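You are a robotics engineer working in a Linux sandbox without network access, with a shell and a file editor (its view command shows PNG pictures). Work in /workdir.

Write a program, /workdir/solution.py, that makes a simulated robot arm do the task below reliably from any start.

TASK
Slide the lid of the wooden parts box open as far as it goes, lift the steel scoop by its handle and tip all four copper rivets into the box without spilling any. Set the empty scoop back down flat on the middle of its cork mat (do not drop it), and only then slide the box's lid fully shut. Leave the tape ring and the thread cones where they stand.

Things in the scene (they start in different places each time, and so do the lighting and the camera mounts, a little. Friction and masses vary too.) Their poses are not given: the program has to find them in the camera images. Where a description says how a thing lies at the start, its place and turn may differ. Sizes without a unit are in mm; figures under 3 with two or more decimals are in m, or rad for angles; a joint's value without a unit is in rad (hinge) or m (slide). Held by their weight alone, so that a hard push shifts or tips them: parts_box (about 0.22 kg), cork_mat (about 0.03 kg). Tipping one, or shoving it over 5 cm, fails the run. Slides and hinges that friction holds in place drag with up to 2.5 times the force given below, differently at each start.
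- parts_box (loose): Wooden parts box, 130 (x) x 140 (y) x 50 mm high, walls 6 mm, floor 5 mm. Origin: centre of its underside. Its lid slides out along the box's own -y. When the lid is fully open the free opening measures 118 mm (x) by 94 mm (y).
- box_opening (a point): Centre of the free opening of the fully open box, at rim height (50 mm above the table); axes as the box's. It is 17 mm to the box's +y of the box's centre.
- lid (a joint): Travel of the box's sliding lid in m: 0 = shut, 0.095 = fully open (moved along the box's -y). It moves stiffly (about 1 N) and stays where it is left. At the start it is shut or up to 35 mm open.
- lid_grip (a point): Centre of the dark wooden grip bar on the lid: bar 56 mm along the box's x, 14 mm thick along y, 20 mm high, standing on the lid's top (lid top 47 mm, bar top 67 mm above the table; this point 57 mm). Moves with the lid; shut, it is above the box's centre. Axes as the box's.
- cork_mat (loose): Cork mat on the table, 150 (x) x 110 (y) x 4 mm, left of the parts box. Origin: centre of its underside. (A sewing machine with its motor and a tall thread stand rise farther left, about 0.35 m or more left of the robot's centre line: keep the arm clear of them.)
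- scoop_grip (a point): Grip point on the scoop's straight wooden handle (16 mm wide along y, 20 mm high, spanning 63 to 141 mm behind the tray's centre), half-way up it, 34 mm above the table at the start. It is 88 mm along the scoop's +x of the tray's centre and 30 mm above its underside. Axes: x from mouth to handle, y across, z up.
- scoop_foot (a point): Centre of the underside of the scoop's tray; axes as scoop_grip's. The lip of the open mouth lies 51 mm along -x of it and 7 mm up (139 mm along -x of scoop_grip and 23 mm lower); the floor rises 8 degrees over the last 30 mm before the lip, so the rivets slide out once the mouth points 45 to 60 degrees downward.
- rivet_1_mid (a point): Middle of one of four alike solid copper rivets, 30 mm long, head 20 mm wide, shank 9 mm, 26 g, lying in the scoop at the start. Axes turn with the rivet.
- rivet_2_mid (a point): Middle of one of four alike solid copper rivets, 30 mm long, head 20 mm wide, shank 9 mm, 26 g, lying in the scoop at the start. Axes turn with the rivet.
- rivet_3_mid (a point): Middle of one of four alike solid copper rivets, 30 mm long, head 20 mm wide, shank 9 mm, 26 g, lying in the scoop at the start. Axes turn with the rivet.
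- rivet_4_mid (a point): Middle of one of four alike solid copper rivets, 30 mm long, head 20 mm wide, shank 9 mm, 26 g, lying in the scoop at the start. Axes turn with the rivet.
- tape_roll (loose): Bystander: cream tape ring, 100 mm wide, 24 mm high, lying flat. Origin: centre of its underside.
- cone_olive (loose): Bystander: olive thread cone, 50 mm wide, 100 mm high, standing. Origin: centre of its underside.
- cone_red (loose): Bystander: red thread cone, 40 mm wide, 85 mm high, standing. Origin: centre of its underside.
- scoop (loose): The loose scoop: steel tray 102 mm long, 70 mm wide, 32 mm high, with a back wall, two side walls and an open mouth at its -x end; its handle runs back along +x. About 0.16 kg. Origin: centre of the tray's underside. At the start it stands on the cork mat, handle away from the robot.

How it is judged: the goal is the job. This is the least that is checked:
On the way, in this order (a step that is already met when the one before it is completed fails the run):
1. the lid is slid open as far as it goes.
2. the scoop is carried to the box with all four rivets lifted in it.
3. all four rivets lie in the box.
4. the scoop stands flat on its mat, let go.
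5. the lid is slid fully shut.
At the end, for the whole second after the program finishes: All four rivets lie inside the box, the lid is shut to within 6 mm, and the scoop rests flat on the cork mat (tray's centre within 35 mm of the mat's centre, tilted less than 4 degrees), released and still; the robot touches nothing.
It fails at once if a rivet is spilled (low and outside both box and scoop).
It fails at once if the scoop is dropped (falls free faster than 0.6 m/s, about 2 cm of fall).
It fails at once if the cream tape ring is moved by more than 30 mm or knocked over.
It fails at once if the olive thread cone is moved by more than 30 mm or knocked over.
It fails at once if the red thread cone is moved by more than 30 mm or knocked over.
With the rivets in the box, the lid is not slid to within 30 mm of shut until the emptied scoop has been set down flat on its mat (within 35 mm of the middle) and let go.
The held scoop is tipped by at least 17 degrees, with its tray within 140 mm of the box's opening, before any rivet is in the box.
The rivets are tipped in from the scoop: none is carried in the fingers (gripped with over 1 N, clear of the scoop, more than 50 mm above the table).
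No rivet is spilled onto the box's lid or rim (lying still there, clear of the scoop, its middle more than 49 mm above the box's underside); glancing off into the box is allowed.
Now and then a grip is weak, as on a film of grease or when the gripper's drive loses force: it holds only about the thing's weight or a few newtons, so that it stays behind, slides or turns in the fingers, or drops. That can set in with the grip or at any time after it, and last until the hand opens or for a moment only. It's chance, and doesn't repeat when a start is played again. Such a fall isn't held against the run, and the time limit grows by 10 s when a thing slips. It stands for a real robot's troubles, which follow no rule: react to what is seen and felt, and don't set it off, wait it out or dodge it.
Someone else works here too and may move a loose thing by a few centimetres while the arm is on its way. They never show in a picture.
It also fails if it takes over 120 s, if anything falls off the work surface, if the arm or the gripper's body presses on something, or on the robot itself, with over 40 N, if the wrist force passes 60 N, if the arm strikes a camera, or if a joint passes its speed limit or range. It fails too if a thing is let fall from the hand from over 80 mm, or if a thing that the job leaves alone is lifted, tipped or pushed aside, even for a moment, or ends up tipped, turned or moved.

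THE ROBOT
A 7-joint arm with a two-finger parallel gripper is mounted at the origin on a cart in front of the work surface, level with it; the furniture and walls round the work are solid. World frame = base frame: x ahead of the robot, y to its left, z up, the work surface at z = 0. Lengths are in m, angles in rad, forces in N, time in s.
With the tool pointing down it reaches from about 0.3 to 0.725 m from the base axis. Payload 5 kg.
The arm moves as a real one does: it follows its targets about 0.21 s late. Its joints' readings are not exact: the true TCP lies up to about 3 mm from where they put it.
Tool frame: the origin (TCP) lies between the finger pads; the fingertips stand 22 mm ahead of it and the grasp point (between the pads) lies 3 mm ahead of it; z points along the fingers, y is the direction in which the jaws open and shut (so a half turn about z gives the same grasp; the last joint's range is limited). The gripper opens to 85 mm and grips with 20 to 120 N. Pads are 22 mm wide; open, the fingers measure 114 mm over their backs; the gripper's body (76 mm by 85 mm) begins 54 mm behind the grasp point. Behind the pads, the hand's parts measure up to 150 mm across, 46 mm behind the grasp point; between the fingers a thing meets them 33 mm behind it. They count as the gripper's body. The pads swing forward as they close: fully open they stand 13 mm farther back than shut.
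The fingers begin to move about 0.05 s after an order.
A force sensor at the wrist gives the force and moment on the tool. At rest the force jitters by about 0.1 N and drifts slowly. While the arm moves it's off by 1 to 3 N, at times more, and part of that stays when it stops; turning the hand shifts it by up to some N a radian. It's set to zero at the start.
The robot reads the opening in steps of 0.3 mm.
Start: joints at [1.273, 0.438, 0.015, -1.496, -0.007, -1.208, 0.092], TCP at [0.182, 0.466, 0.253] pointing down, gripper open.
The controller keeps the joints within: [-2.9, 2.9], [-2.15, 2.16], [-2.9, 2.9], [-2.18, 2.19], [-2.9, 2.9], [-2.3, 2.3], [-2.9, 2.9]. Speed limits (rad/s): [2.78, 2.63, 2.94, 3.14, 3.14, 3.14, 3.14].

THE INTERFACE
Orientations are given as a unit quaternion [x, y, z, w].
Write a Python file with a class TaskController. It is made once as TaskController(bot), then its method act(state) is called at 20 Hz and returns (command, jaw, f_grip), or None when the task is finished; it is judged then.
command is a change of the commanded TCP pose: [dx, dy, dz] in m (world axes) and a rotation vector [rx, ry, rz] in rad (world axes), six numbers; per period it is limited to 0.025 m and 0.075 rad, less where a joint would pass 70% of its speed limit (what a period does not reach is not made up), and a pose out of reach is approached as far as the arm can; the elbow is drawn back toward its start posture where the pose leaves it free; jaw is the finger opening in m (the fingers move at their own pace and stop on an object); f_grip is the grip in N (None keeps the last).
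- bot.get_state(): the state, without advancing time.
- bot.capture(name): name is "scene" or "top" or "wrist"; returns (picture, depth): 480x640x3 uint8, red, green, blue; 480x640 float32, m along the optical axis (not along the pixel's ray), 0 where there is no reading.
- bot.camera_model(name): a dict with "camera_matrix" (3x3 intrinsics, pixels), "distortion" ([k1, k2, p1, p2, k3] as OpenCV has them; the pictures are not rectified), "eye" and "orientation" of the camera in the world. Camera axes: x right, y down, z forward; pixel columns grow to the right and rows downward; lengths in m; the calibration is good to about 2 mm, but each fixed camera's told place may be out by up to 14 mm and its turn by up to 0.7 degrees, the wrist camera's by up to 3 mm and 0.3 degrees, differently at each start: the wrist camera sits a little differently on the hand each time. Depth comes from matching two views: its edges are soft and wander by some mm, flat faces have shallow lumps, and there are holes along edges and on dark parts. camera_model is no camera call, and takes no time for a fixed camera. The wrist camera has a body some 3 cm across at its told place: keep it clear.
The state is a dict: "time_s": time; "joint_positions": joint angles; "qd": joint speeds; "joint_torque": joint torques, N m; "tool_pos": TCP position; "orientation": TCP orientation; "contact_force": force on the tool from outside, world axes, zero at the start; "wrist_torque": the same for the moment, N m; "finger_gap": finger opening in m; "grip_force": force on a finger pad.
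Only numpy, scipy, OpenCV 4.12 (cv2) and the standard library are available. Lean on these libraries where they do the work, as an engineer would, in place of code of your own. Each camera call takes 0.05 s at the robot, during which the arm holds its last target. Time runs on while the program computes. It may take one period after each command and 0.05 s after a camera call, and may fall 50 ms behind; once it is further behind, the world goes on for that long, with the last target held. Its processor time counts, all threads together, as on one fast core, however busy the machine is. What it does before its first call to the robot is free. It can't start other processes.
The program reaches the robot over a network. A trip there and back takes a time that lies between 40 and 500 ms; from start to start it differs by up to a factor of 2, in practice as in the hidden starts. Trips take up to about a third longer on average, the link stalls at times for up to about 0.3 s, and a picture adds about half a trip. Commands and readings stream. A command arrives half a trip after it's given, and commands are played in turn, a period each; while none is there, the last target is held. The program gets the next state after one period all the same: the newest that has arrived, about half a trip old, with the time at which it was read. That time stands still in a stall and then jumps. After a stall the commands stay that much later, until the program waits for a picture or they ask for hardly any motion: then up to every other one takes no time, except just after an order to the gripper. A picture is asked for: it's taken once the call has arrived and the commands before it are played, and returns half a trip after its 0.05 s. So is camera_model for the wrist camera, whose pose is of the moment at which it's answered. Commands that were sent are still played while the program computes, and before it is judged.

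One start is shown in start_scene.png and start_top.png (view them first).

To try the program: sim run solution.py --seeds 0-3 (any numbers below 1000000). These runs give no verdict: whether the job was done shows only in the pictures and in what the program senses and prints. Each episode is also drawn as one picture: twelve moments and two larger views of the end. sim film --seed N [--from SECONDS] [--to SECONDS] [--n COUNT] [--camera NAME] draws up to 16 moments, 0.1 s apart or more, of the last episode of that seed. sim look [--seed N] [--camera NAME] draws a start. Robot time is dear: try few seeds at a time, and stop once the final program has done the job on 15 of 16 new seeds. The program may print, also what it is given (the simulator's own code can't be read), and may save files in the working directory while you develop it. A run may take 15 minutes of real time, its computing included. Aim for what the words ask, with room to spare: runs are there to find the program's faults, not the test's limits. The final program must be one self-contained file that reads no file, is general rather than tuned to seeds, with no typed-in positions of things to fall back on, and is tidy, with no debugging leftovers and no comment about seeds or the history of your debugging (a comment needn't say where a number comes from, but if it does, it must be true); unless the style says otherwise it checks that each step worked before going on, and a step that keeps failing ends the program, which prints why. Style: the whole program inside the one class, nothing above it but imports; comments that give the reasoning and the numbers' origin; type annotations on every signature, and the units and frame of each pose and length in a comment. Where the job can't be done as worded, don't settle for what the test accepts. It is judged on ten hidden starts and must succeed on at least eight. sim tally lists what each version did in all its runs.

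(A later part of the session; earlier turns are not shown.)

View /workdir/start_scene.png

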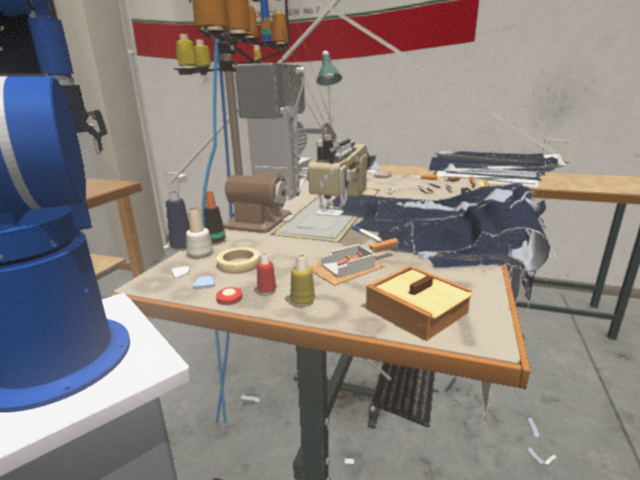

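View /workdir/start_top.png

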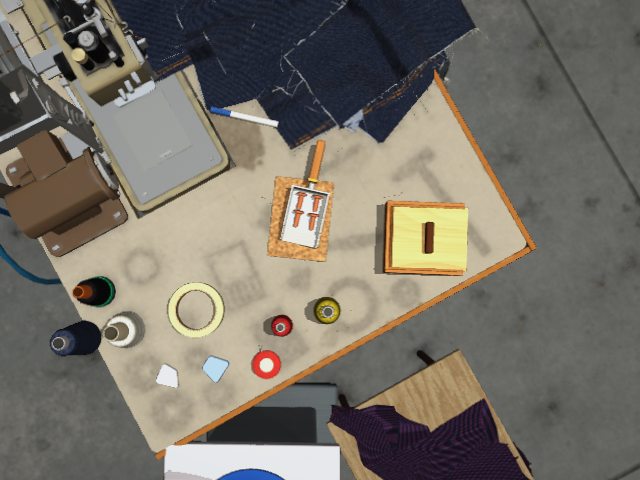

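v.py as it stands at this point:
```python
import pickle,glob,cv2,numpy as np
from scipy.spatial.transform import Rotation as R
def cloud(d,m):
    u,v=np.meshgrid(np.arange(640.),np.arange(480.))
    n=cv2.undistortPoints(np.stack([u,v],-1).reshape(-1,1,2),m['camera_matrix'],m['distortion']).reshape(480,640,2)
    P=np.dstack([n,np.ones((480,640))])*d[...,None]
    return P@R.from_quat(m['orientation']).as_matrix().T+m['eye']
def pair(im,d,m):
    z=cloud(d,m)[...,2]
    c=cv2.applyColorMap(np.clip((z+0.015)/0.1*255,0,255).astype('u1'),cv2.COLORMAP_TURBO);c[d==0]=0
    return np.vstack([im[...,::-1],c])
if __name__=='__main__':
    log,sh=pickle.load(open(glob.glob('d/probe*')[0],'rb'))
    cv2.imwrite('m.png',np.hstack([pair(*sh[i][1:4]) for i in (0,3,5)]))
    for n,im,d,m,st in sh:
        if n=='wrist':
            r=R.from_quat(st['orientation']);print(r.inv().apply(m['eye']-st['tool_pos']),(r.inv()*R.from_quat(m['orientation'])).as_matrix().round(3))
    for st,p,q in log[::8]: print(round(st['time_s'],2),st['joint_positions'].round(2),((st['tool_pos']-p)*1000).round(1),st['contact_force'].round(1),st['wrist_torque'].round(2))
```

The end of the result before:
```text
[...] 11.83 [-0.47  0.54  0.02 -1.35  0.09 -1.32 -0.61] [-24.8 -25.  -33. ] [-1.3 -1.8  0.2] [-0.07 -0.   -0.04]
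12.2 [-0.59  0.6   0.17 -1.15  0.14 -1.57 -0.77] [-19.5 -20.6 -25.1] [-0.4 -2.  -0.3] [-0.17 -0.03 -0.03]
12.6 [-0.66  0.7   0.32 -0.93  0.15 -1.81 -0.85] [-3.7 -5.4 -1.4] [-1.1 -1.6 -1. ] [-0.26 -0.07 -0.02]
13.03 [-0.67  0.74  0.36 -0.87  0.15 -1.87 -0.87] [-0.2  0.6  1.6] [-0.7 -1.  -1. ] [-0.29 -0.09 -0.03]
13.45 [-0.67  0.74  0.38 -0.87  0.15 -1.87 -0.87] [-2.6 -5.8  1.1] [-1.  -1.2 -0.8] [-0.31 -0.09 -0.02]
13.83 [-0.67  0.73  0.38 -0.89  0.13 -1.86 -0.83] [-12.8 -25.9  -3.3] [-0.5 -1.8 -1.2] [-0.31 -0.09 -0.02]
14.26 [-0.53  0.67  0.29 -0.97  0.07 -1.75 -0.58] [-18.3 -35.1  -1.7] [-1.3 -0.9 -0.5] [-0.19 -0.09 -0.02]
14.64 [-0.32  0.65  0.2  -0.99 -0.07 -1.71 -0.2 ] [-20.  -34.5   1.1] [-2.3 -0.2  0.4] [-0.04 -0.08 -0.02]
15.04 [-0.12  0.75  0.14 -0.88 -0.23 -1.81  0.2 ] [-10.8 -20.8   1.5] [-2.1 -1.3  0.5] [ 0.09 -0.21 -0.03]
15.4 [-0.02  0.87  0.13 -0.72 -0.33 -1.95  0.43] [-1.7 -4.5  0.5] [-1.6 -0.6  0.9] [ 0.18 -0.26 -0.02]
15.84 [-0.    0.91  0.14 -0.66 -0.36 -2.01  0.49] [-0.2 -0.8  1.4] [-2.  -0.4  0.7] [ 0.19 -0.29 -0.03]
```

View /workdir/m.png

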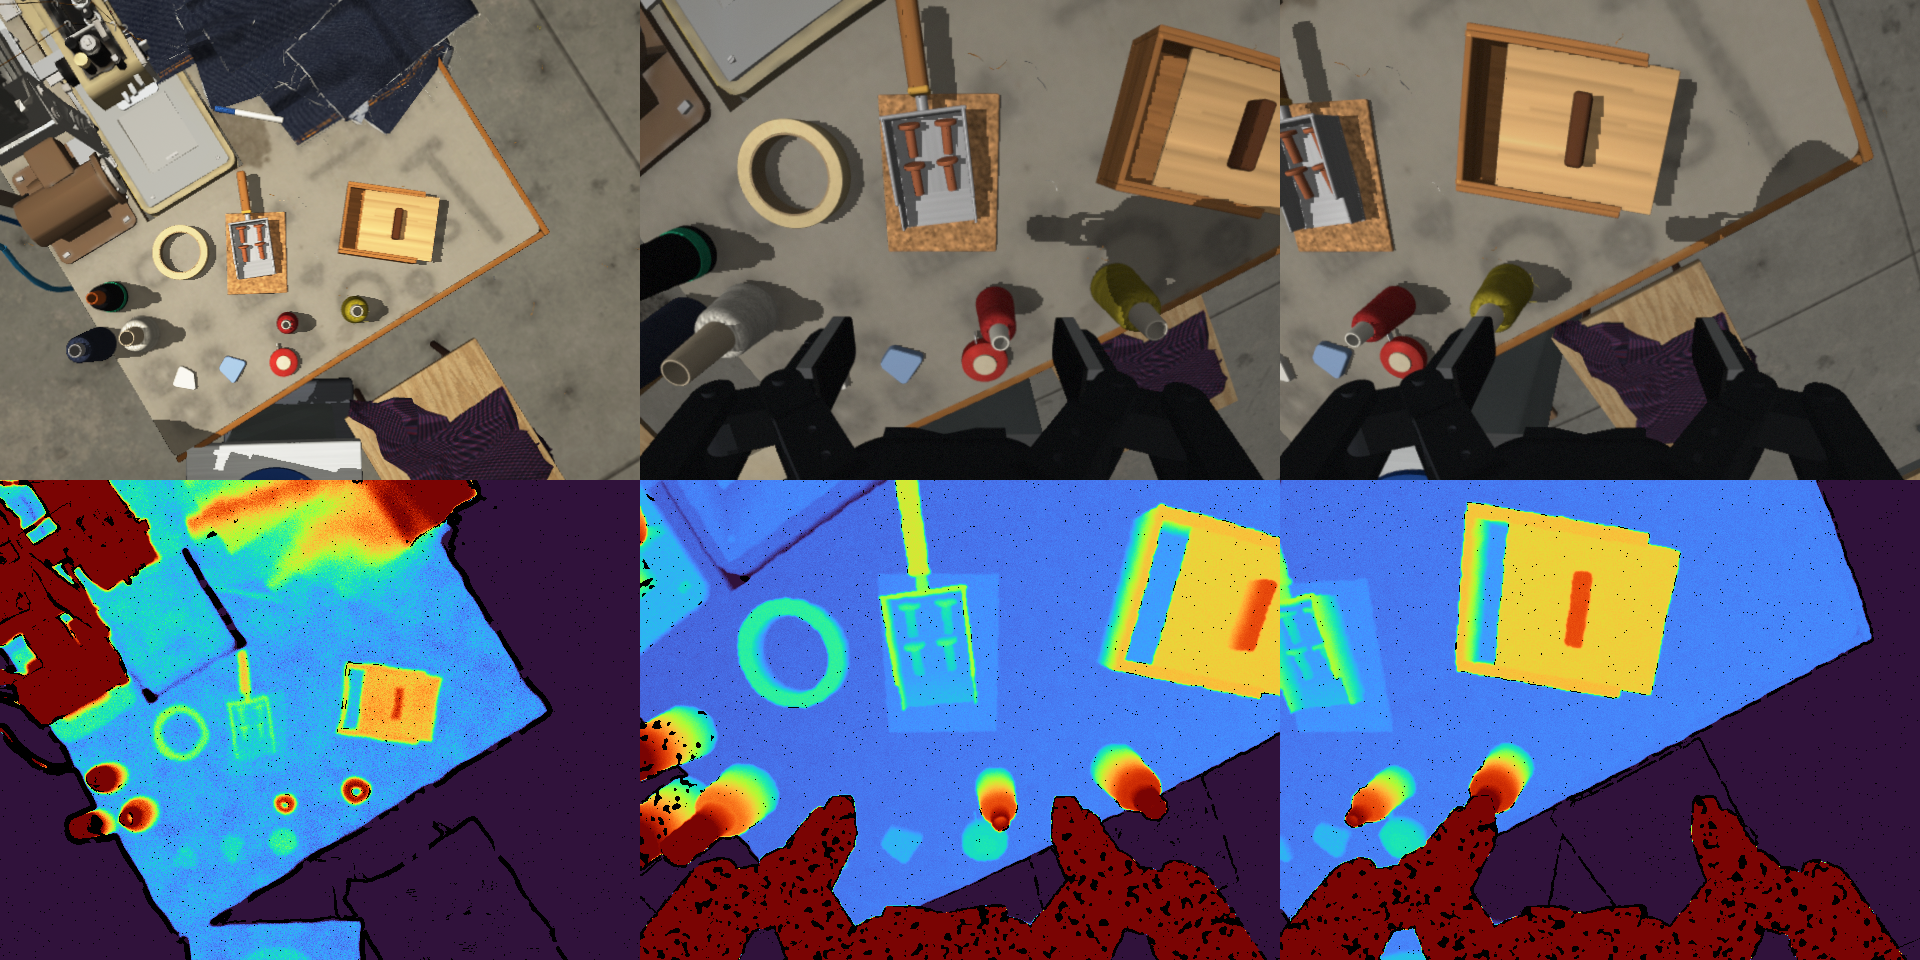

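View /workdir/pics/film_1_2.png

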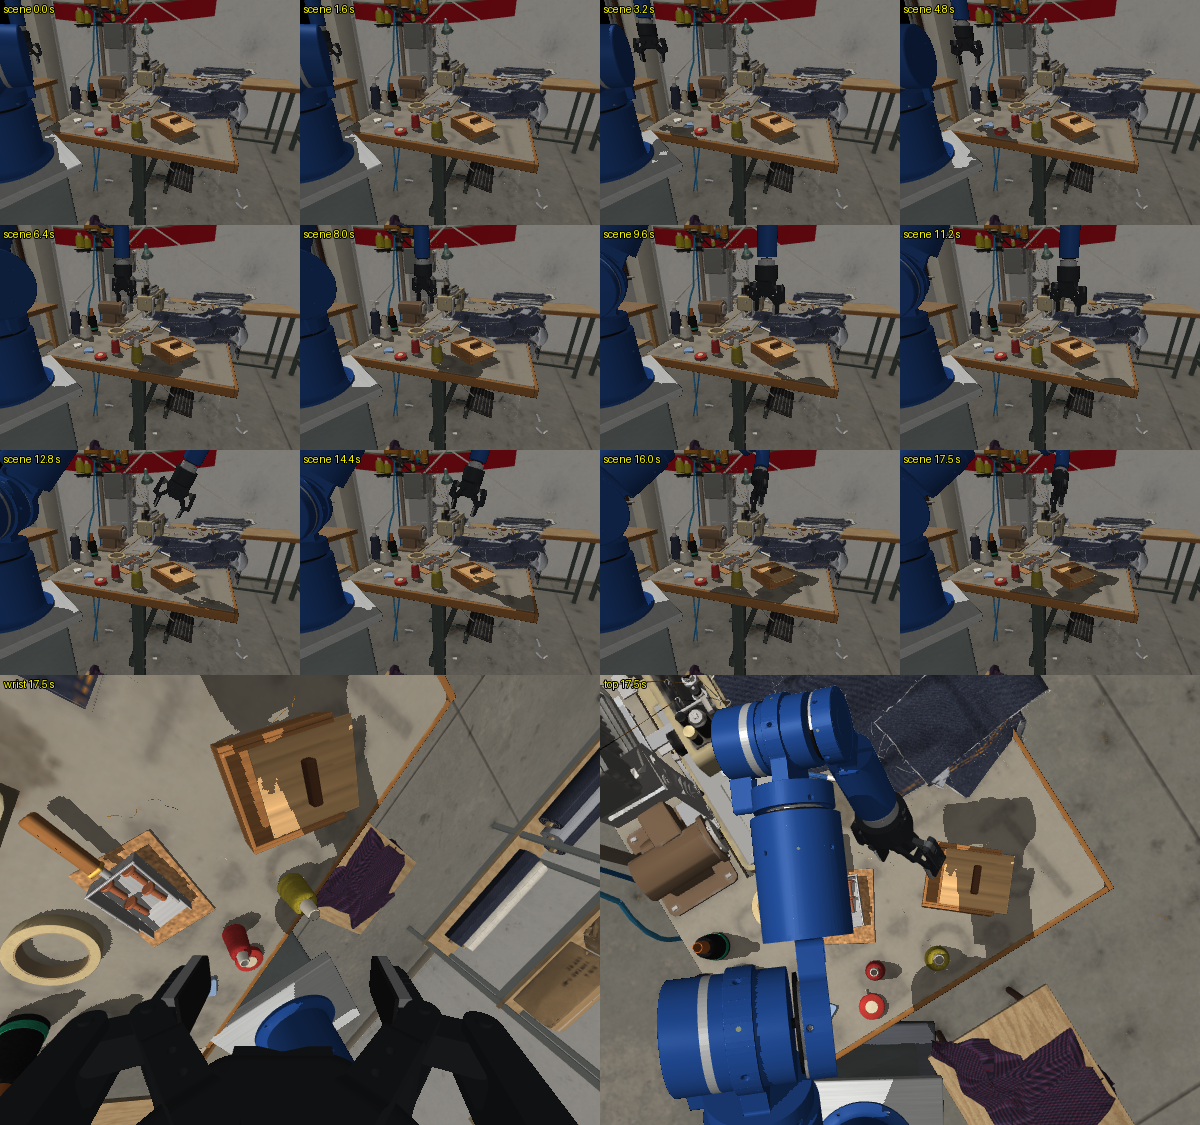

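```bash
cd /workdir; cat > kin.py <<'E'
import pickle,glob,numpy as np
from scipy.spatial.transform import Rotation as R
from scipy.optimize import least_squares
def fk(q,x,full=False):
    T=np.eye(3);p=np.zeros(3);ax=np.array([[0,0,1],[0,1,0],[0,0,1],[0,-1,0],[0,0,1],[0,-1,0],[0,0,1.]])
    off={0:[0,0,x[0]],2:[x[5],0,x[1]],4:[x[6],0,x[2]],6:[0,0,x[3]]}
    P=[];A=[]
    for i in range(7):
        P.append(p.copy());A.append(T@ax[i])
        T=T@R.from_rotvec(ax[i]*q[i]).as_matrix()
        if i in off:p=p+T@off[i]
    T=T@R.from_euler('z',x[4]).as_matrix()
    return (p,T,np.array(P),np.array(A)) if full else (p,T)
if __name__=='__main__':
    log,sh=pickle.load(open(glob.glob('d/probe*')[0],'rb'))
    def f(x):
        r=[]
        for st,_,_ in log[::4]:
            p,T=fk(st['joint_positions'],x);r+=[p-st['tool_pos'],.3*(R.from_matrix(T)*R.from_quat(st['orientation']).inv()).as_rotvec()]
        return np.concatenate(r)
    s=least_squares(f,[.3,.3,.3,.3,3.1,0,0]);print(s.x.round(4),np.abs(s.fun).max())
    import v
    for i in (0,3,5):
        n,im,d,m,st=sh[i];print(st['tool_pos'])
E
python3 kin.py
```

```text
[0.247  0.3984 0.3275 0.2069 3.1411 0.0136 0.0277] 0.06760930023881787
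[0.18194167 0.4653465  0.252775  ]
[4.50210620e-01 1.60287739e-04 2.20510941e-01]
[ 0.45015678 -0.2498164   0.22070854]
```

```bash
cd /workdir; cat > kin.py <<'E'
import pickle,glob,numpy as np,itertools
from scipy.spatial.transform import Rotation as R
from scipy.optimize import least_squares
def fk(q,x,full=False,sg=(1,1,1)):
    T=np.eye(3);p=np.zeros(3);ax=np.array([[0,0,1],[0,1,0],[0,0,sg[0]],[0,-1,0],[0,0,sg[1]],[0,-1,0],[0,0,sg[2]*1.]])
    off={0:[0,0,x[0]],2:[x[5],0,x[1]],4:[x[6],0,x[2]],6:[0,0,x[3]]}
    P=[];A=[]
    for i in range(7):
        P.append(p.copy());A.append(T@ax[i])
        T=T@R.from_rotvec(ax[i]*q[i]).as_matrix()
        if i in off:p=p+T@off[i]
    T=T@R.from_euler('z',x[4]).as_matrix()
    return (p,T,np.array(P),np.array(A)) if full else (p,T)
if __name__=='__main__':
  log,sh=pickle.load(open(glob.glob('d/probe*')[0],'rb'))
  for sg in itertools.product((1,-1),repeat=3):
    def f(x):
        r=[]
        for st,_,_ in log[::8]:
            p,T=fk(st['joint_positions'],x,sg=sg);r+=[p-st['tool_pos'],.3*(R.from_matrix(T)*R.from_quat(st['orientation']).inv()).as_rotvec()]
        return np.concatenate(r)
    s=least_squares(f,[.3,.3,.3,.3,3.1,0,0]);print(sg,s.x.round(4),np.abs(s.fun).max())
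E
python3 kin.py
```

```text
(1, 1, 1) [0.2499 0.4031 0.3284 0.2159 3.1411 0.0108 0.0266] 0.06519392644299297
(1, 1, -1) [0.2499 0.4031 0.3284 0.2159 2.7993 0.0108 0.0266] 0.3700827907222984
(1, -1, 1) [ 1.0970e-01  2.8020e-01  3.2110e-01 -2.5000e-03  3.1927e+00  4.2700e-02
 -2.3100e-02] 0.21165477902624807
(1, -1, -1) [ 1.097e-01  2.802e-01  3.211e-01 -2.500e-03  2.849e+00  4.270e-02
 -2.310e-02] 0.4062095108917438
(-1, 1, 1) [-0.661   0.7726  0.2071  0.1456  3.2281 -0.2401 -0.3809] 0.23376148854643258
(-1, 1, -1) [-0.661   0.7726  0.2071  0.1456  2.8875 -0.2401 -0.3809] 0.5880635774485459
(-1, -1, 1) [-0.6983  0.7931  0.202   0.144   3.2781 -0.2497 -0.393 ] 0.20423032245812758
(-1, -1, -1) [-0.6983  0.7931  0.202   0.144   2.9407 -0.2497 -0.393 ] 0.6124764431472304
```

```bash
cd /workdir; cat > kin.py <<'E'
import pickle,glob,numpy as np,itertools
from scipy.spatial.transform import Rotation as R
from scipy.optimize import least_squares
AX=np.array([[0,0,1],[0,1,0],[0,0,1],[0,-1,0],[0,0,1],[0,-1,0],[0,0,1.]])
def fk(q,x,full=False):
    T=np.eye(3);p=np.zeros(3)
    off={0:[x[7],0,x[0]],1:[x[8],x[9],0],2:[x[5],0,x[1]],3:[x[10],x[11],0],4:[x[6],0,x[2]],5:[x[12],x[13],0],6:[0,0,x[3]]}
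    P=[];A=[]
    for i in range(7):
        P.append(p.copy());A.append(T@AX[i])
        T=T@R.from_rotvec(AX[i]*q[i]).as_matrix()
        if i in off:p=p+T@off[i]
    T=T@R.from_euler('z',x[4]).as_matrix()
    return (p,T,np.array(P),np.array(A)) if full else (p,T)
if __name__=='__main__':
    log,sh=pickle.load(open(glob.glob('d/probe*')[0],'rb'))
    def f(x):
        r=[]
        for st,_,_ in log[::4]:
            p,T=fk(st['joint_positions'],x);r+=[p-st['tool_pos'],.3*(R.from_matrix(T)*R.from_quat(st['orientation']).inv()).as_rotvec()]
        return np.concatenate(r)
    s=least_squares(f,[.3,.3,.3,.3,3.1]+[0]*9);print(s.x.round(4).tolist(),np.abs(s.fun.reshape(-1,6)).max(0))
E
python3 kin.py
```

```text
[0.331, 0.4201, 0.3407, 0.3368, 3.1411, -0.0, 0.0, -0.0, 0.0, 0.0998, 0.0, -0.0827, -0.0, -0.0598] [4.00702804e-10 1.36847589e-10 2.59448407e-10 4.26175761e-13
 4.90184976e-13 1.07756541e-12]
```

```bash
cd /workdir; cat > reach.py <<'E'
import numpy as np
from kin import *
X=[0.331,0.4201,0.3407,0.3368,3.1411,0,0,0,0,0.0998,0,-0.0827,0,-0.0598]
q0=np.array([1.273,0.438,0.015,-1.496,-0.007,-1.208,0.092])
def ik(q,p,Rm,n=6):
    for i in range(n):
        pp,T,P,A=fk(q,X,True)
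        J=np.vstack([np.cross(A,pp-P).T,A.T]);e=np.r_[p-pp,R.from_matrix(Rm@T.T).as_rotvec()]
        Ji=J.T@np.linalg.inv(J@J.T+1e-4*np.eye(6));w=np.zeros(7);w[2]=(q0-q)[2]
        q=q+Ji@e+0.2*(np.eye(7)-Ji@J)@w
    return q,np.linalg.norm(e),np.linalg.svd(J)[1][-1]
D=np.diag([1.,-1,-1])
for bx,by in[(.43,-.16),(.43,-.31),(.57,-.16),(.57,-.32)]:
  rad=np.degrees(np.arctan2(by,bx))
  for rel in (45,60,75,90,105,120):
    az=np.radians(rad+rel);q=np.array([0,.5,0,-1.5,0,-1.1,-az]);out=[];Q=[]
    for t in np.radians(np.arange(-10,66,5)):
        S=R.from_euler('ZY',[az,-t]).as_matrix()
        p=np.array([bx,by,.06])+.02*np.array([np.cos(az),np.sin(az),0])+S@[.13,0,.026]
        q,e,s=ik(q,p,S@D,30 if not out else 5);out.append((e,s));Q.append(q)
    out=np.array(out);print(bx,by,rel,round(rad+rel),'err %.4f smin %.3f'%(out[:,0].max(),out[:,1].min()),q.round(2),'rate',(np.abs(np.diff(Q,axis=0)).max()/np.radians(5)).round(1))
E
python3 reach.py
cat > v2.py <<'E'
from v import *
log,sh=pickle.load(open(glob.glob('d/probe*')[0],'rb'))
out=[]
def hm(P,d,c,res=.0005,n=640):
    P=P[(d>0)&(P[...,2]<.12)];ij=np.round((c-P[:,:2])/res+n/2).astype(int);k=((ij>=0)&(ij<n)).all(1)
    H=np.full((n,n),-1.,'f4');np.maximum.at(H,(ij[k,0],ij[k,1]),P[k,2]);H=cv2.dilate(H,np.ones((3,3)))
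    I=cv2.applyColorMap(np.clip((H+.008)/.085*255,0,255).astype('u1'),cv2.COLORMAP_TURBO);I[H<-.5]=0;return I
for i,c in((3,(.48,.04)),(5,(.49,-.22)),(1,(.49,-.22))):
    n,im,d,m,st=sh[i];P=cloud(d,m);out.append(hm(P,d,np.array(c)))
    if n=='wrist':
        T=R.from_quat(st['orientation']).inv().apply(P[d>0]-st['tool_pos']);T=T[(T[:,2]>-.02)&(T[:,2]<.03)]
        for s in(1,-1):print((np.percentile(T[T[:,1]*s>0],[1,5,50,95,99],axis=0)*1000).round(1).T)
n,im,d,m,st=sh[3];P=cloud(d,m)
print((P[0:260:6,275:282:3,2].T*1000).round());print((P[50,250:300,2]*1000).round());print((P[190,230:370:2,2]*1000).round())
n,im,d,m,st=sh[5];P=cloud(d,m)
print((P[120,160:420:3,1:].T*1000).round());print((P[25:220:2,260,0::2].T*1000).round())
cv2.imwrite('m.png',np.hstack(out))
E
python3 v2.py
```

View /workdir/m.png

```text
0.43 -0.16 45 25 err 0.0001 smin 0.130 [-1.    0.63  0.04 -2.1   1.53 -1.09 -2.69] rate 3.0
0.43 -0.16 60 40 err 0.0000 smin 0.175 [-0.98  0.69  0.05 -1.91  1.27 -1.21 -2.55] rate 2.2
0.43 -0.16 75 55 err 0.0000 smin 0.196 [-0.93  0.76  0.05 -1.71  1.07 -1.36 -2.48] rate 1.8
0.43 -0.16 90 70 err 0.0000 smin 0.206 [-0.86  0.84  0.06 -1.52  0.91 -1.53 -2.44] rate 1.7
0.43 -0.16 105 85 err 0.0000 smin 0.195 [-0.79  0.93  0.07 -1.32  0.78 -1.71 -2.44] rate 1.8
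0.43 -0.16 120 100 err 0.0001 smin 0.173 [-0.71  1.01  0.07 -1.14  0.66 -1.89 -2.47] rate 2.0
0.43 -0.31 45 9 err 0.0001 smin 0.121 [-1.18  0.68  0.06 -1.92  1.54 -1.03 -2.54] rate 2.7
0.43 -0.31 60 24 err 0.0000 smin 0.146 [-1.17  0.75  0.06 -1.72  1.28 -1.19 -2.41] rate 1.9
0.43 -0.31 75 39 err 0.0000 smin 0.169 [-1.13  0.84  0.06 -1.5   1.08 -1.38 -2.33] rate 1.5
0.43 -0.31 90 54 err 0.0000 smin 0.189 [-1.08  0.94  0.07 -1.27  0.93 -1.58 -2.3 ] rate 1.4
0.43 -0.31 105 69 err 0.0000 smin 0.162 [-1.02  1.04  0.08 -1.03  0.82 -1.8  -2.29] rate 1.5
0.43 -0.31 120 84 err 0.0001 smin 0.127 [-0.94  1.16  0.09 -0.78  0.72 -2.03 -2.3 ] rate 1.7
0.57 -0.16 45 29 err 0.0001 smin 0.029 [-0.77  0.74  0.08 -1.75  1.52 -0.98 -2.4 ] rate 3.5
0.57 -0.16 60 44 err 0.0000 smin 0.095 [-0.76  0.82  0.08 -1.53  1.26 -1.17 -2.27] rate 1.7
0.57 -0.16 75 59 err 0.0000 smin 0.134 [-0.73  0.93  0.07 -1.29  1.08 -1.4  -2.2 ] rate 1.3
0.57 -0.16 90 74 err 0.0000 smin 0.162 [-0.69  1.04  0.08 -1.02  0.95 -1.64 -2.16] rate 1.2
0.57 -0.16 105 89 err 0.0000 smin 0.120 [-0.63  1.18  0.09 -0.71  0.86 -1.9  -2.12] rate 1.3
0.57 -0.16 120 104 err 0.0001 smin 0.055 [-0.57  1.37  0.15 -0.27  0.8  -2.22 -2.04] rate 2.3
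0.57 -0.32 45 16 err 0.0908 smin 0.013 [-0.96  0.81  0.1  -1.56  1.46 -0.94 -2.25] rate 9.4
0.57 -0.32 60 31 err 0.0102 smin 0.019 [-0.78  2.16  0.18  1.58  1.1  -1.97 -0.66] rate 6.4
0.57 -0.32 75 46 err 0.0000 smin 0.074 [-0.93  1.03  0.08 -1.05  1.07 -1.43 -2.06] rate 1.3
0.57 -0.32 90 61 err 0.0000 smin 0.121 [-0.89  1.18  0.09 -0.7   0.97 -1.71 -1.99] rate 1.0
0.57 -0.32 105 76 err 0.0001 smin 0.034 [-0.83  1.43  0.16 -0.12  0.92 -2.09 -1.81] rate 2.4
0.57 -0.32 120 91 err 0.0828 smin 0.016 [-0.93  1.49  2.19  0.1  -0.96 -2.6  -1.66] rate 14.1
[[-51.7 -15.6   5.9  10.3  10.6]
 [ 43.   43.2  44.7  59.5 108.3]
 [-19.9 -19.1  -8.1   8.8  22.1]]
[[-44.4 -16.    5.5  10.6  11. ]
 [-98.6 -59.8 -42.1 -41.2 -40.9]
 [-19.8 -18.6  -8.4   8.2  22.9]]
[[-43.2 -13.4   5.7  10.3  10.7]
 [ 43.1  43.3  45.   58.4 100.8]
 [-19.8 -19.   -8.8   6.1  19.5]]
[[-51.2 -14.6   5.5  10.5  10.9]
 [-93.1 -58.8 -42.1 -41.2 -40.9]
 [-19.8 -19.   -8.4   7.8  24.1]]
[[ 40.  41.  40.  42.  41.  43.  40.  44.  42.  43.  42.  43.  43.  43.
   42.  42.  29.  13.   6.  36.   8.  22.  10.  12.  13.  14.  12.  10.
   24.  19.  18.  16.  13.   6.   6.   9.   9.  10.   4.   4.   4.   4.
    3.  -1.]
 [  7.  22.  27.  38.  40.  41.  41.  43.  42.  42.  42.  43.  43.  42.
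   43.  44.  32.  32.  31.  35.   8.  20.   6.   6.   5.   8.   8.  12.
   23.  17.  18.  15.  15.   5.   7.   7.  10.  10.   4.   2.   4.   4.
    1.  -1.]
 [ -3.  -3.  -1.   1.   4.  14.  25.  38.  41.  42.  42.  41.  42.  43.
   42.  42.  30.  31.  32.  34.   6.   6. 342.   5.   6.   5.   6.  14.
   18.   8.  13.  14.  14.   7.   6.   9.   8.   8.   3.   4.   5.   4.
    1.  -2.]]
[-3. -2. -2. -2. -1. -2. -2. -1. -1. -2.  0. 13. 33. 42. 43. 43. 42. 41.
 43. 43. 43. 43. 43. 43. 44. 43. 42. 41. 42. 43. 41. 41. 38. 32. 18.  4.
 -1. -1. -0. -2. -2. -2. -1. -1. -0. -2. -0. -1. -2. -3.]
[ -1.  -2.  -1.   0.  -1.  -1.  -1.   3.   3.   3.   3. 342.  36.  31.
  22.  14.   8.   6.   5.   6.   4.   7.  12.  14.  17.  15.  14.  10.
   4.   5.   5.   6.   6.   6.   8.   5.   5.   6.   6.  12.  12.  13.
   9.   5.   7.   6.   6.   7.   7.   6.  21.  37.  30.   7.   3.   4.
   5.   4.   3.   4.   2.   3.   3.   3.   3.  -1.  -0.  -0.   1.  -1.]
[[-102. -104. -107. -111. -113. -116. -121. -141. -144. -146. -145. -145.
  -145. -147. -147. -147. -149. -151. -154. -157. -256. -174. -177. -180.
  -182. -184. -186. -189. -192. -194. -196. -198. -201. -203. -206. -208.
  -211. -213. -215. -218. -220. -223. -225. -228. -231. -234. -236. -238.
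  -240. -242. -244. -246. -249. -251. -254. -256. -258. -261. -263. -265.
  -268. -270. -273. -275. -277. -280. -282. -284. -287. -289. -292. -294.
  -297. -299. -301. -304. -306. -316. -320. -322. -325. -328. -330. -333.
  -336. -339. -342.]
 [   0.   -0.   -1.    2.   -1.   -0.    5.   49.   50.   49.   41.   34.
    26.   23.   15.    7.    6.    4.    5.    5.  342.   47.   48.   48.
    48.   46.   47.   46.   49.   46.   47.   47.   48.   47.   48.   46.
    48.   48.   48.   47.   48.   48.   47.   50.   67.   67.   66.   67.
    66.   66.   53.   47.   48.   48.   48.   48.   48.   48.   48.   47.
    48.   49.   48.   48.   48.   48.   48.   49.   48.   48.   49.   49.
    47.   49.   48.   47.   48.    7.    1.    1.    1.    2.    2.    4.
     1.    1.    2.]]
[[623. 622. 620. 619. 614. 604. 601. 600. 599. 598. 596. 595. 594. 592.
  591. 589. 588. 587. 585. 584. 582. 581. 580. 578. 577. 575. 574. 572.
  571. 569. 568. 566. 565. 564. 562. 561. 559. 558. 556. 555. 553. 552.
  550. 549. 547. 546. 544. 543. 541. 540. 538. 536. 535. 533. 532. 530.
  529. 527. 526. 524. 522. 521. 519. 518. 516. 514. 513. 511. 510. 508.
  506. 505. 503. 502. 500. 498. 497. 495. 493. 491. 490. 488. 487. 485.
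  484. 482. 480. 479. 477. 475. 531. 462. 460. 458. 456. 454. 452. 450.]
 [  0.   0.  -0.  -0.  13.  46.  51.  49.  50.  49.  50.  50.  47.  48.
   49.  48.  47.  47.  47.  46.  48.  46.  47.  48.  47.  47.  48.  48.
   46.  47.  47.  50.  47.  47.  48.  47.  47.  47.  49.  48.  47.  48.
   48.  47.  48.  47.  46.  48.  47.  47.  46.  48.  48.  47.  48.  46.
   48.  47.  47.  47.  47.  48.  47.  48.  48.  47.  48.  48.  48.  48.
   47.  50.  47.  47.  47.  47.  48.  49.  47.  46.  47.  47.  49.  47.
   49.  50.  49.  50.  51.  50. 342.   1.   0.   1.  -1.  -1.   2.   1.]]
```

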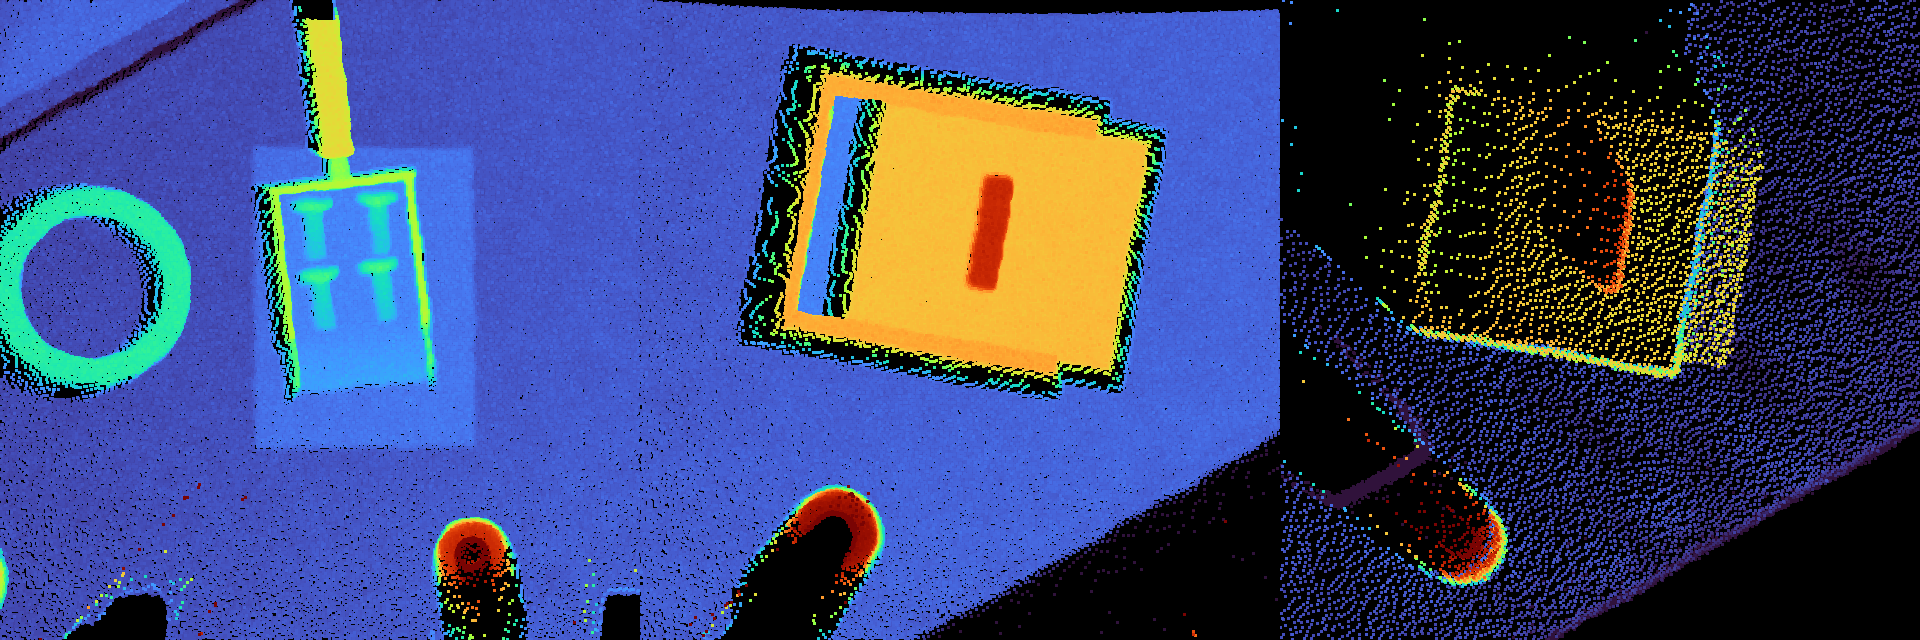

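```bash
cd /workdir; cat > solution.py <<'E'
from collections.abc import Callable, Generator
from typing import Any

import cv2
import numpy as np
from scipy.spatial.transform import Rotation


class TaskController:
    """Opens the parts box, tips the rivets in, puts the scoop back and shuts the box."""

    Steps = Generator[tuple, None, Any]
    PERIOD = 0.05
    DOWN = Rotation.from_euler("x", np.pi)

    TRAVEL = 0.095
    RIM = 0.050
    OPENING = np.array([0.0, 0.017])
    OPENING_HALF = np.array([0.055, 0.047])
    LIP = np.array([-0.051, 0.0, 0.007])
    GRIP_X = 0.082
    JAW_OPEN = 0.085

    LID = ((-28, 28, -7, 7, 58, 76, 3), (-28, 28, 7, 20, 38, 57, 1), (-28, 28, -20, -7, 38, 57, 1),
           (28, 42, -20, 20, 38, 57, 1), (-42, -28, -20, 20, 38, 57, 1), (-55, 55, -62, 58, 38, 76, 2))
    BODY = ((55, 65, -70, 70, 40, 57, 1), (-65, -55, -70, 70, 40, 57, 1), (-65, 65, 64, 70, 40, 57, 1),
            (65, 75, -70, 70, -15, 38, 1), (-75, -65, -70, 70, -15, 38, 1), (-65, 65, 70, 76, -15, 38, 1))
    SCOOP = ((63, 141, -8, 8, 33, 54, 4), (63, 141, 8, 18, -15, 32, 1.5), (63, 141, -18, -8, -15, 32, 1.5),
             (141, 153, -8, 8, -15, 32, 0.7), (48, 52, -35, 35, 18, 44, 0.7),
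             (53, 63, 8, 35, -15, 18, 0.3), (53, 63, -35, -8, -15, 18, 0.3),
             (-45, 51, 32, 36, 14, 44, 1), (-45, 51, -36, -32, 14, 44, 1),
             (-45, 51, 37, 45, -15, 13, 0.7), (-45, 51, -45, -37, -15, 13, 0.7))
    MAT = ((-75, 75, 43, 55, 2, 7, 1), (-75, 75, -55, -43, 2, 7, 1),
           (63, 75, -55, 55, 2, 7, 1), (-75, -63, -55, 55, 2, 7, 1),
           (-75, 75, 55, 67, -5, 2, 1), (-75, 75, -67, -55, -5, 2, 1),
           (75, 87, -55, 55, -5, 2, 1), (-87, -75, -55, 55, -5, 2, 1))

    def __init__(self, bot: Any) -> None:
        self.bot = bot
        self.state = bot.get_state()
        self.pos = np.array(self.state["tool_pos"])
        self.rot = Rotation.from_quat(self.state["orientation"])
        self.jaw = self.JAW_OPEN
        self.force = 40.0
        self.cameras = {}
        self.steps = self._job()

    def act(self, state: dict) -> tuple | None:
        self.state = state
        try:
            return next(self.steps, None)
        except RuntimeError as why:
            print(f"Stopped at {state['time_s']:.1f} s: {why}")
            return None

    def _say(self, text: str) -> None:
        print(f"{self.state['time_s']:5.1f} s  {text}")

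    # ---- geometry
    @staticmethod
    def _at(pose, x, y=0.0):
        c, s = np.cos(pose[2]), np.sin(pose[2])
        return pose[:2] + [c * x - s * y, s * x + c * y]

    @staticmethod
    def _local(pose, xy):
        c, s = np.cos(pose[2]), np.sin(pose[2])
        return (xy - pose[:2]) @ np.array([[c, -s], [s, c]])

    def _down(self, yaw):
        return Rotation.from_euler("z", yaw) * self.DOWN

    # ---- seeing
    def _calibrate(self):
        for name in ("top", "scene", "wrist"):
            model = self.bot.camera_model(name)
            pixels = np.mgrid[0:480, 0:640][::-1].reshape(2, -1).T.astype(np.float32)
            rays = cv2.undistortPoints(pixels[:, None], model["camera_matrix"], model["distortion"])[:, 0]
            eye, turn = np.array(model["eye"]), Rotation.from_quat(model["orientation"])
            if name == "wrist":
                eye, turn = self.rot.inv().apply(eye - self.pos), self.rot.inv() * turn
            self.cameras[name] = (eye, turn.apply(np.c_[rays, np.ones(len(rays))]))

    def _points(self, name):
        eye, rays = self.cameras[name]
        depth = self.bot.capture(name)[1].ravel()
        self.state = self.bot.get_state()
        seen = depth > 0
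        return eye + rays[seen] * depth[seen, None]

    def _centre_wrist_camera(self, near):
        pads = near[(np.abs(near[:, 0]) < 0.01) & (near[:, 2] > -0.02) & (near[:, 2] < 0.005)]
        left, right = pads[pads[:, 1] > 0.03, 1], pads[pads[:, 1] < -0.03, 1]
        if min(len(left), len(right)) > 100:
            off = (np.percentile(left, 15) + np.percentile(right, 85)) / 2
            self.cameras["wrist"][0][1] -= np.clip(off, -0.004, 0.004)
            self._say(f"cam off {off*1000:.1f}")

    def _look(self, name):
        points = self._points(name)
        if name == "wrist":
            self.near = points[points[:, 2] < 0.06]
            points = points @ Rotation.from_quat(self.state["orientation"]).as_matrix().T + self.state["tool_pos"]
        x, y, z = points.T
        points = points[(x > 0.25) & (x < 0.85) & (y > -0.6) & (y < 0.3) & (z > -0.04) & (z < 0.2)]
        sample = points[::17]
        sample = sample[sample[:, 2] < 0.035]
        if len(sample) > 200:
            design = np.c_[sample[:, :2], np.ones(len(sample))]
            counts, edges = np.histogram(sample[:, 2], 25, (-0.04, 0.035))
            plane = np.array([0, 0, edges[counts.argmax()] + 0.0015])
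            for band in (0.008, 0.005, 0.003, 0.002) if name == "wrist" else (0.012, 0.008, 0.006, 0.005):
                flat = np.abs(sample[:, 2] - design @ plane) < band
                plane = np.linalg.lstsq(design[flat], sample[flat, 2], rcond=None)[0]
            points[:, 2] -= points[:, :2] @ plane[:2] + plane[2]
        return points

    def _match(self, points, shape, guess, reach, swing, cell, step):
        parts = np.array(shape, float) * ([1e-3] * 6 + [1])
        points = points[points[:, 2] < parts[:, 5].max() + 0.02]
        span = int(round(reach / cell))
        half = span + int(np.hypot(np.abs(parts[:, :2]).max(), np.abs(parts[:, 2:4]).max()) / cell) + 2
        size = 2 * half
        index = np.floor(self._local(guess, points[:, :2]) / cell).astype(int) + half
        inside = ((index >= 0) & (index < size)).all(axis=1)
        height = np.full(size * size, -1.0)
        np.maximum.at(height, index[inside] @ [1, size], points[inside, 2])
        height = height.reshape(size, size).astype(np.float32)
        corners = np.round(parts[:, :4] / cell).astype(int) + half - span
        turns = step * np.arange(-round(swing / step), round(swing / step) + 1)
        scores = np.zeros((len(turns), 2 * span + 1, 2 * span + 1))
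        n = 2 * span + 1
        for score, turn in zip(scores, turns):
            warp = cv2.getRotationMatrix2D((half - 0.5, half - 0.5), np.degrees(turn), 1)
            turned = cv2.warpAffine(height, warp, (size, size), flags=cv2.INTER_NEAREST, borderValue=-1)
            known = turned > -1
            sums = {}
            for (x0, x1, y0, y1), (low, high, weight) in zip(corners, parts[:, 4:]):
                if (low, high) not in sums:
                    fits = (turned >= low) & (turned <= high)
                    sums[low, high] = cv2.integral(2 * fits.astype(np.float32) - known)
                s = sums[low, high]
                score += weight / ((x1 - x0) * (y1 - y0)) * (
                    s[y1:y1 + n, x1:x1 + n] - s[y0:y0 + n, x1:x1 + n]
                    - s[y1:y1 + n, x0:x0 + n] + s[y0:y0 + n, x0:x0 + n])
        scores /= parts[:, 6].sum()
        peak = np.array(np.unravel_index(scores.argmax(), scores.shape))
        best = np.argwhere(scores >= scores.max() - 0.015)
        k, row, col = best[np.abs(best - peak).max(axis=1) <= 4].mean(axis=0)
        yaw = guess[2] + turns[0] + k * step
        return np.r_[self._at(np.r_[guess[:2], yaw], (col - span) * cell, (row - span) * cell), yaw], scores.max()

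    def _find(self, points, shape, guess, name, reach=0.07, swing=0.35, least=0.3):
        pose, _ = self._match(points, shape, guess, reach, swing, 0.003, 0.05)
        pose, score = self._match(points, shape, pose, 0.005, 0.06, 0.001, 0.012)
        self._say(f"{name}: {pose.round(4)} score {score:.2f}")
        if score < least:
            raise RuntimeError(f"cannot see the {name}")
        return pose

    def _find_box(self, points):
        self.lid = self._find(points, self.LID, self.lid, "lid")
        self.box = self._find(points, self.BODY, np.r_[self._at(self.lid, 0, self.TRAVEL / 2), self.lid[2]], "box", swing=0.15)
        self.lid[2] = self.box[2]
        travel = -self._local(self.box, self.lid[:2])[1]
        self._say(f"travel {travel*1000:.1f}")
        return travel

    def _survey(self):
        points = self._look("top")
        middle = np.array([0.52, -0.1, 0.0])
        self.lid, a = self._match(points, self.LID, middle, 0.33, 0.8, 0.003, 0.1)
        self.scoop, b = self._match(points, self.SCOOP, middle, 0.33, 0.8, 0.003, 0.08)
        self._say(f"survey {self.lid.round(3)} {a:.2f} {self.scoop.round(3)} {b:.2f}")

    def _heights(self, points, pose, x0, x1, y0, y1):
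        local = self._local(pose, points[:, :2])
        keep = (local[:, 0] > x0) & (local[:, 0] < x1) & (local[:, 1] > y0) & (local[:, 1] < y1)
        return np.c_[local[keep], points[keep, 2]]

    def _in_hand(self):
        p = self.near
        p = p[(p[:, 0] > 0.016) & (p[:, 0] < 0.1) & (np.abs(p[:, 1]) < 0.005) & (p[:, 2] > -0.06) & (p[:, 2] < 0.02)]
        if len(p) < 100:
            return None
        end = np.percentile(p[:, 0], 97)
        p = p[p[:, 0] < end - 0.005]
        vx, vz, x, z = cv2.fitLine(p[:, [0, 2]].astype(np.float32), cv2.DIST_HUBER, 0.001, 1e-4, 1e-3).ravel()
        self._say(f"in hand: pitch {np.degrees(np.arctan(-vz/vx)):.1f} top {1000*(z - x*vz/vx):.1f} end {end*1000:.1f} gap {self.state['finger_gap']*1000:.1f}")

    # ---- moving
    def _send(self, pos, rot):
        command = np.r_[pos - self.pos, (rot * self.rot.inv()).as_rotvec()]
        self.pos, self.rot = np.array(pos), rot
        return command, self.jaw, self.force

    def _wait(self, seconds):
        for _ in range(round(seconds / self.PERIOD)):
            yield self._send(self.pos, self.rot)

    def _follow(self, path, seconds):
        count = max(int(np.ceil(seconds / self.PERIOD)), 1)
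        for i in range(1, count + 1):
            yield self._send(*path(0.5 - 0.5 * np.cos(np.pi * i / count)))

    def _move(self, pos, rot, speed=0.2):
        start, rot0 = self.pos, self.rot
        turn = (rot * rot0.inv()).as_rotvec()
        length = np.linalg.norm(pos - start)
        seconds = max(length / speed, np.linalg.norm(turn) / 0.8, np.sqrt(length / 0.15))
        yield from self._follow(lambda u: (start + u * (pos - start), Rotation.from_rotvec(u * turn) * rot0), seconds)

    def _settle(self):
        for _ in range(60):
            yield from self._wait(self.PERIOD)
            off = np.linalg.norm(self.state["tool_pos"] - self.pos)
            turn = (Rotation.from_quat(self.state["orientation"]) * self.rot.inv()).magnitude()
            if off < 0.002 and turn < 0.01 and np.abs(self.state["qd"]).max() < 0.05:
                return
        self._say(f"not settled {off} {turn}")

    def _go(self, xy, z, yaw, speed=0.2):
        yield from self._move(np.r_[xy, z], self._down(yaw), speed)
        yield from self._settle()

    def _rise(self, z, speed=0.2):
        yield from self._move(np.r_[self.pos[:2], z], self.rot, speed)

    def _grip(self, force):
        self.jaw, self.force = 0.0, force
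        gaps = []
        for _ in range(80):
            yield from self._wait(self.PERIOD)
            gaps.append(self.state["finger_gap"])
            if len(gaps) > 5 and gaps[-1] < 0.03 and np.ptp(gaps[-6:]) < 0.0005:
                break
        self._say(f"gap {gaps[-1]*1000:.1f} force {self.state['grip_force']:.0f}")
        return gaps[-1]

    def _release(self):
        self.jaw = self.JAW_OPEN
        for _ in range(60):
            yield from self._wait(self.PERIOD)
            if self.state["finger_gap"] > 0.05:
                return

    # ---- the job
    def _view_box(self, middle):
        yield from self._go(self._at(self.lid, -0.03, middle), 0.16, self.lid[2])
        return self._find_box(self._look("wrist"))

    def _slide_lid(self, goal, middle):
        travel = yield from self._view_box(middle)
        for _ in range(3):
            yield from self._go(self.lid[:2], 0.095, self.lid[2])
            travel = self._find_box(self._look("wrist"))
            yield from self._go(self.lid[:2], 0.074, self.lid[2])
            yield from self._grip(50)
            stroke = goal - travel + (0.002 if goal else -0.002)
            yield from self._go(self._at(self.lid, 0, -stroke), self.pos[2], self.lid[2], 0.05)
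            self.lid[:2] = self.pos[:2]
            yield from self._release()
            yield from self._rise(0.11)
            travel = yield from self._view_box(goal * 0.7)
            if abs(travel - goal) < 0.003:
                return
        raise RuntimeError("lid")

    def _carry(self, lip, yaw, tilt):
        turn = Rotation.from_euler("ZY", [yaw, -tilt])
        return lip + turn.apply(self.hold - self.LIP), turn * self.DOWN

    def _sweep(self, a, b, seconds):
        a, b = np.array(a), np.array(b)
        def path(u):
            v = a + u * (b - a)
            return self._carry(v[:3], v[3], v[4])
        yield from self._follow(path, seconds)

    def _job(self):
        self._calibrate()
        self._survey()
        self._centre_wrist_camera(self._points("wrist"))
        yield from self._move(np.r_[0.4, 0.1, self.pos[2]], self._down(0.3), 0.25)
        yield from self._slide_lid(self.TRAVEL, 0.02)
        points = self._look("scene")
        side = self._match(points, self.BODY, self.box, 0.04, 0.15, 0.003, 0.03)
        self._say(f"scene {side}")
        yield from self._go(self._at(self.scoop, -0.01), 0.18, self.scoop[2])
        points = self._look("wrist")
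        self.scoop = self._find(points, self.SCOOP, self.scoop, "scoop")
        self.mat = self._find(points, self.MAT, self.scoop, "mat", least=0)
        yield from self._go(self._at(self.scoop, self.GRIP_X), 0.07, self.scoop[2])
        self.scoop = self._find(self._look("wrist"), self.SCOOP, self.scoop, "scoop")
        yield from self._go(self._at(self.scoop, self.GRIP_X), 0.039, self.scoop[2], 0.05)
        yield from self._grip(100)
        self.hold = np.array([self.GRIP_X, 0, 0.035])
        self._look("wrist"); self._in_hand()
        yield from self._rise(0.039 + 0.02, 0.04)
        yield from self._settle()
        self._look("wrist"); self._in_hand()
        opening = self._at(self.box, *self.OPENING)
        radial = np.arctan2(opening[1], opening[0])
        most = np.interp(np.linalg.norm(opening), [0.55, 0.65], np.radians([102, 88]))
        yaw = np.clip(self.box[2] + np.pi / 2, radial + np.radians(80), radial + most)
        c, s = np.cos(yaw - self.box[2]), np.sin(yaw - self.box[2])
        room = self.OPENING_HALF - 0.012 - 0.035 * np.abs([s, c])
        lip = self._at(self.box, *(self.OPENING + np.clip(0.02 * np.array([c, s]), -room, room)))
        start = np.r_[self._at(self.scoop, self.LIP[0]), 0.069, self.scoop[2], 0]
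        yield from self._move(*self._carry(start[:3], start[3], 0), 0.06)
        over = np.r_[lip, 0.069, yaw, 0]
        yield from self._sweep(start, over, 2.8)
        yield from self._settle()
        self._look("wrist"); self._in_hand()
        self._say(f"scene {self._match(self._look('scene'), self.BODY, self.box, 0.04, 0.15, 0.003, 0.03)}")
        tipped = np.r_[lip, 0.050, yaw, np.radians(63)]
        yield from self._sweep(over, tipped, 4.0)
        yield from self._wait(1.0)
        self._look("scene")
        yield from self._sweep(tipped, over, 2.5)
        yield from self._settle()
        points = self._look("wrist"); self._in_hand()
        self.mat = self._find(points, self.MAT, self.mat, "mat", least=0)
        back = np.r_[self._at(self.mat, self.LIP[0]), 0.069, self.mat[2], 0]
        yield from self._sweep(over, back, 2.3)
        yield from self._rise(0.05, 0.08)
        yield from self._settle()
        points = self._look("wrist"); self._in_hand()
        self._find(points, self.MAT, self.mat, "mat", least=0)
        yield from self._rise(0.041, 0.02)
        yield from self._settle()
        for z in (0.040, 0.039, 0.038):
            yield from self._rise(z)
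            yield from self._wait(0.7)
            self._say(f"{z} {self.state['tool_pos'][2]:.4f} {self.state['contact_force'].round(1)} {self.state['wrist_torque'].round(2)}")
        yield from self._release()
        yield from self._rise(0.1)
        yield from self._go(self._at(self.mat, -0.01), 0.18, self.mat[2])
        points = self._look("wrist")
        self.scoop = self._find(points, self.SCOOP, self.mat, "scoop")
        self.mat = self._find(points, self.MAT, self.scoop, "mat", least=0)
        yield from self._slide_lid(0.0, 0.066)
E
cat > dbg.py <<'E'


import pickle as _pk, time as _tm
_Base = TaskController
class _Bot:
    def __init__(s, b): s.b=b; s.shots=[]; s.models={}
    def get_state(s): return s.b.get_state()
    def camera_model(s,n): s.models[n]=s.b.camera_model(n); return s.models[n]
    def capture(s,n):
        im,d=s.b.capture(n); s.shots.append((n,im,d,s.b.get_state())); return im,d
class TaskController(_Base):
    def __init__(s,bot):
        s._log=[]; super().__init__(_Bot(bot))
    def act(s,st):
        try: r=super().act(st)
        except Exception:
            import traceback; traceback.print_exc(); print(traceback.format_exc()); r=None
        s._log.append((st,s.pos.copy(),s.rot.as_quat(),s.jaw))
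        if not hasattr(s,'_f'):
            s._f=open(f'd/r_{int(_tm.time()*1000)}.pk','wb'); print(s._f.name); _pk.dump(('models',s.bot.models),s._f)
        for x in s.bot.shots: _pk.dump(('shot',x),s._f)
        s.bot.shots=[]; _pk.dump(('log',s._log[-1]),s._f); s._f.flush()
        return r
E
cat > off.py <<'E'
import pickle,glob,numpy as np,cv2,time
from solution import *
def load(f):
    o={'shot':[],'log':[],'models':[]};h=open(f,'rb')
    while True:
        try:k,v=pickle.load(h);o[k].append(v)
        except Exception:break
    return o['models'][0],o['shot'],o['log']
class B:
    def __init__(s,m,st):s.m=m;s.st=st
    def get_state(s):return s.st
    def camera_model(s,n):return s.m[n]
    def capture(s,n):s.st=s.cur[3];return s.cur[1],s.cur[2]
def mk(m,st):
    b=B(m,st);c=TaskController(b);c._calibrate();return b,c
if __name__=='__main__':
    log,sh=pickle.load(open(glob.glob('d/probe*')[0],'rb'))
    b,c=mk({s[0]:s[3] for s in sh[:3]},log[0][0])
    def at(i):b.cur=(sh[i][0],sh[i][1],sh[i][2],sh[i][4]);return sh[i][0]
    t=time.time();at(0);c._survey();print(time.time()-t)
    c._centre_wrist_camera(c._points(at(2)))
    t=time.time();p=c._look(at(5));print(time.time()-t);c._find_box(p);print(time.time()-t)
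    p=c._look(at(3));s=c._find(p,c.SCOOP,c.scoop,'scoop');c._find(p,c.MAT,s,'mat')
    print(c._match(c._look(at(1)),c.BODY,c.box,.04,.15,.003,.03))
E
python3 off.py
```

```text
  0.3 s  survey [ 0.55  -0.232 -0.2  ] 0.92 [0.517 0.035 0.08 ] 0.67
0.13656282424926758
  1.4 s  cam off 1.0
0.026786088943481445
 10.9 s  lid: [ 0.534  -0.234  -0.1738] score 0.95
 10.9 s  box: [ 0.5383 -0.2088 -0.1726] score 0.43
 10.9 s  travel 25.5
0.08257484436035156
  7.3 s  scoop: [0.4994 0.0248 0.118 ] score 0.71
  7.3 s  mat: [0.4912 0.0195 0.006 ] score 0.72
(array([ 0.53667489, -0.20046165, -0.16256254]), np.float64(0.3889986824769433))
```

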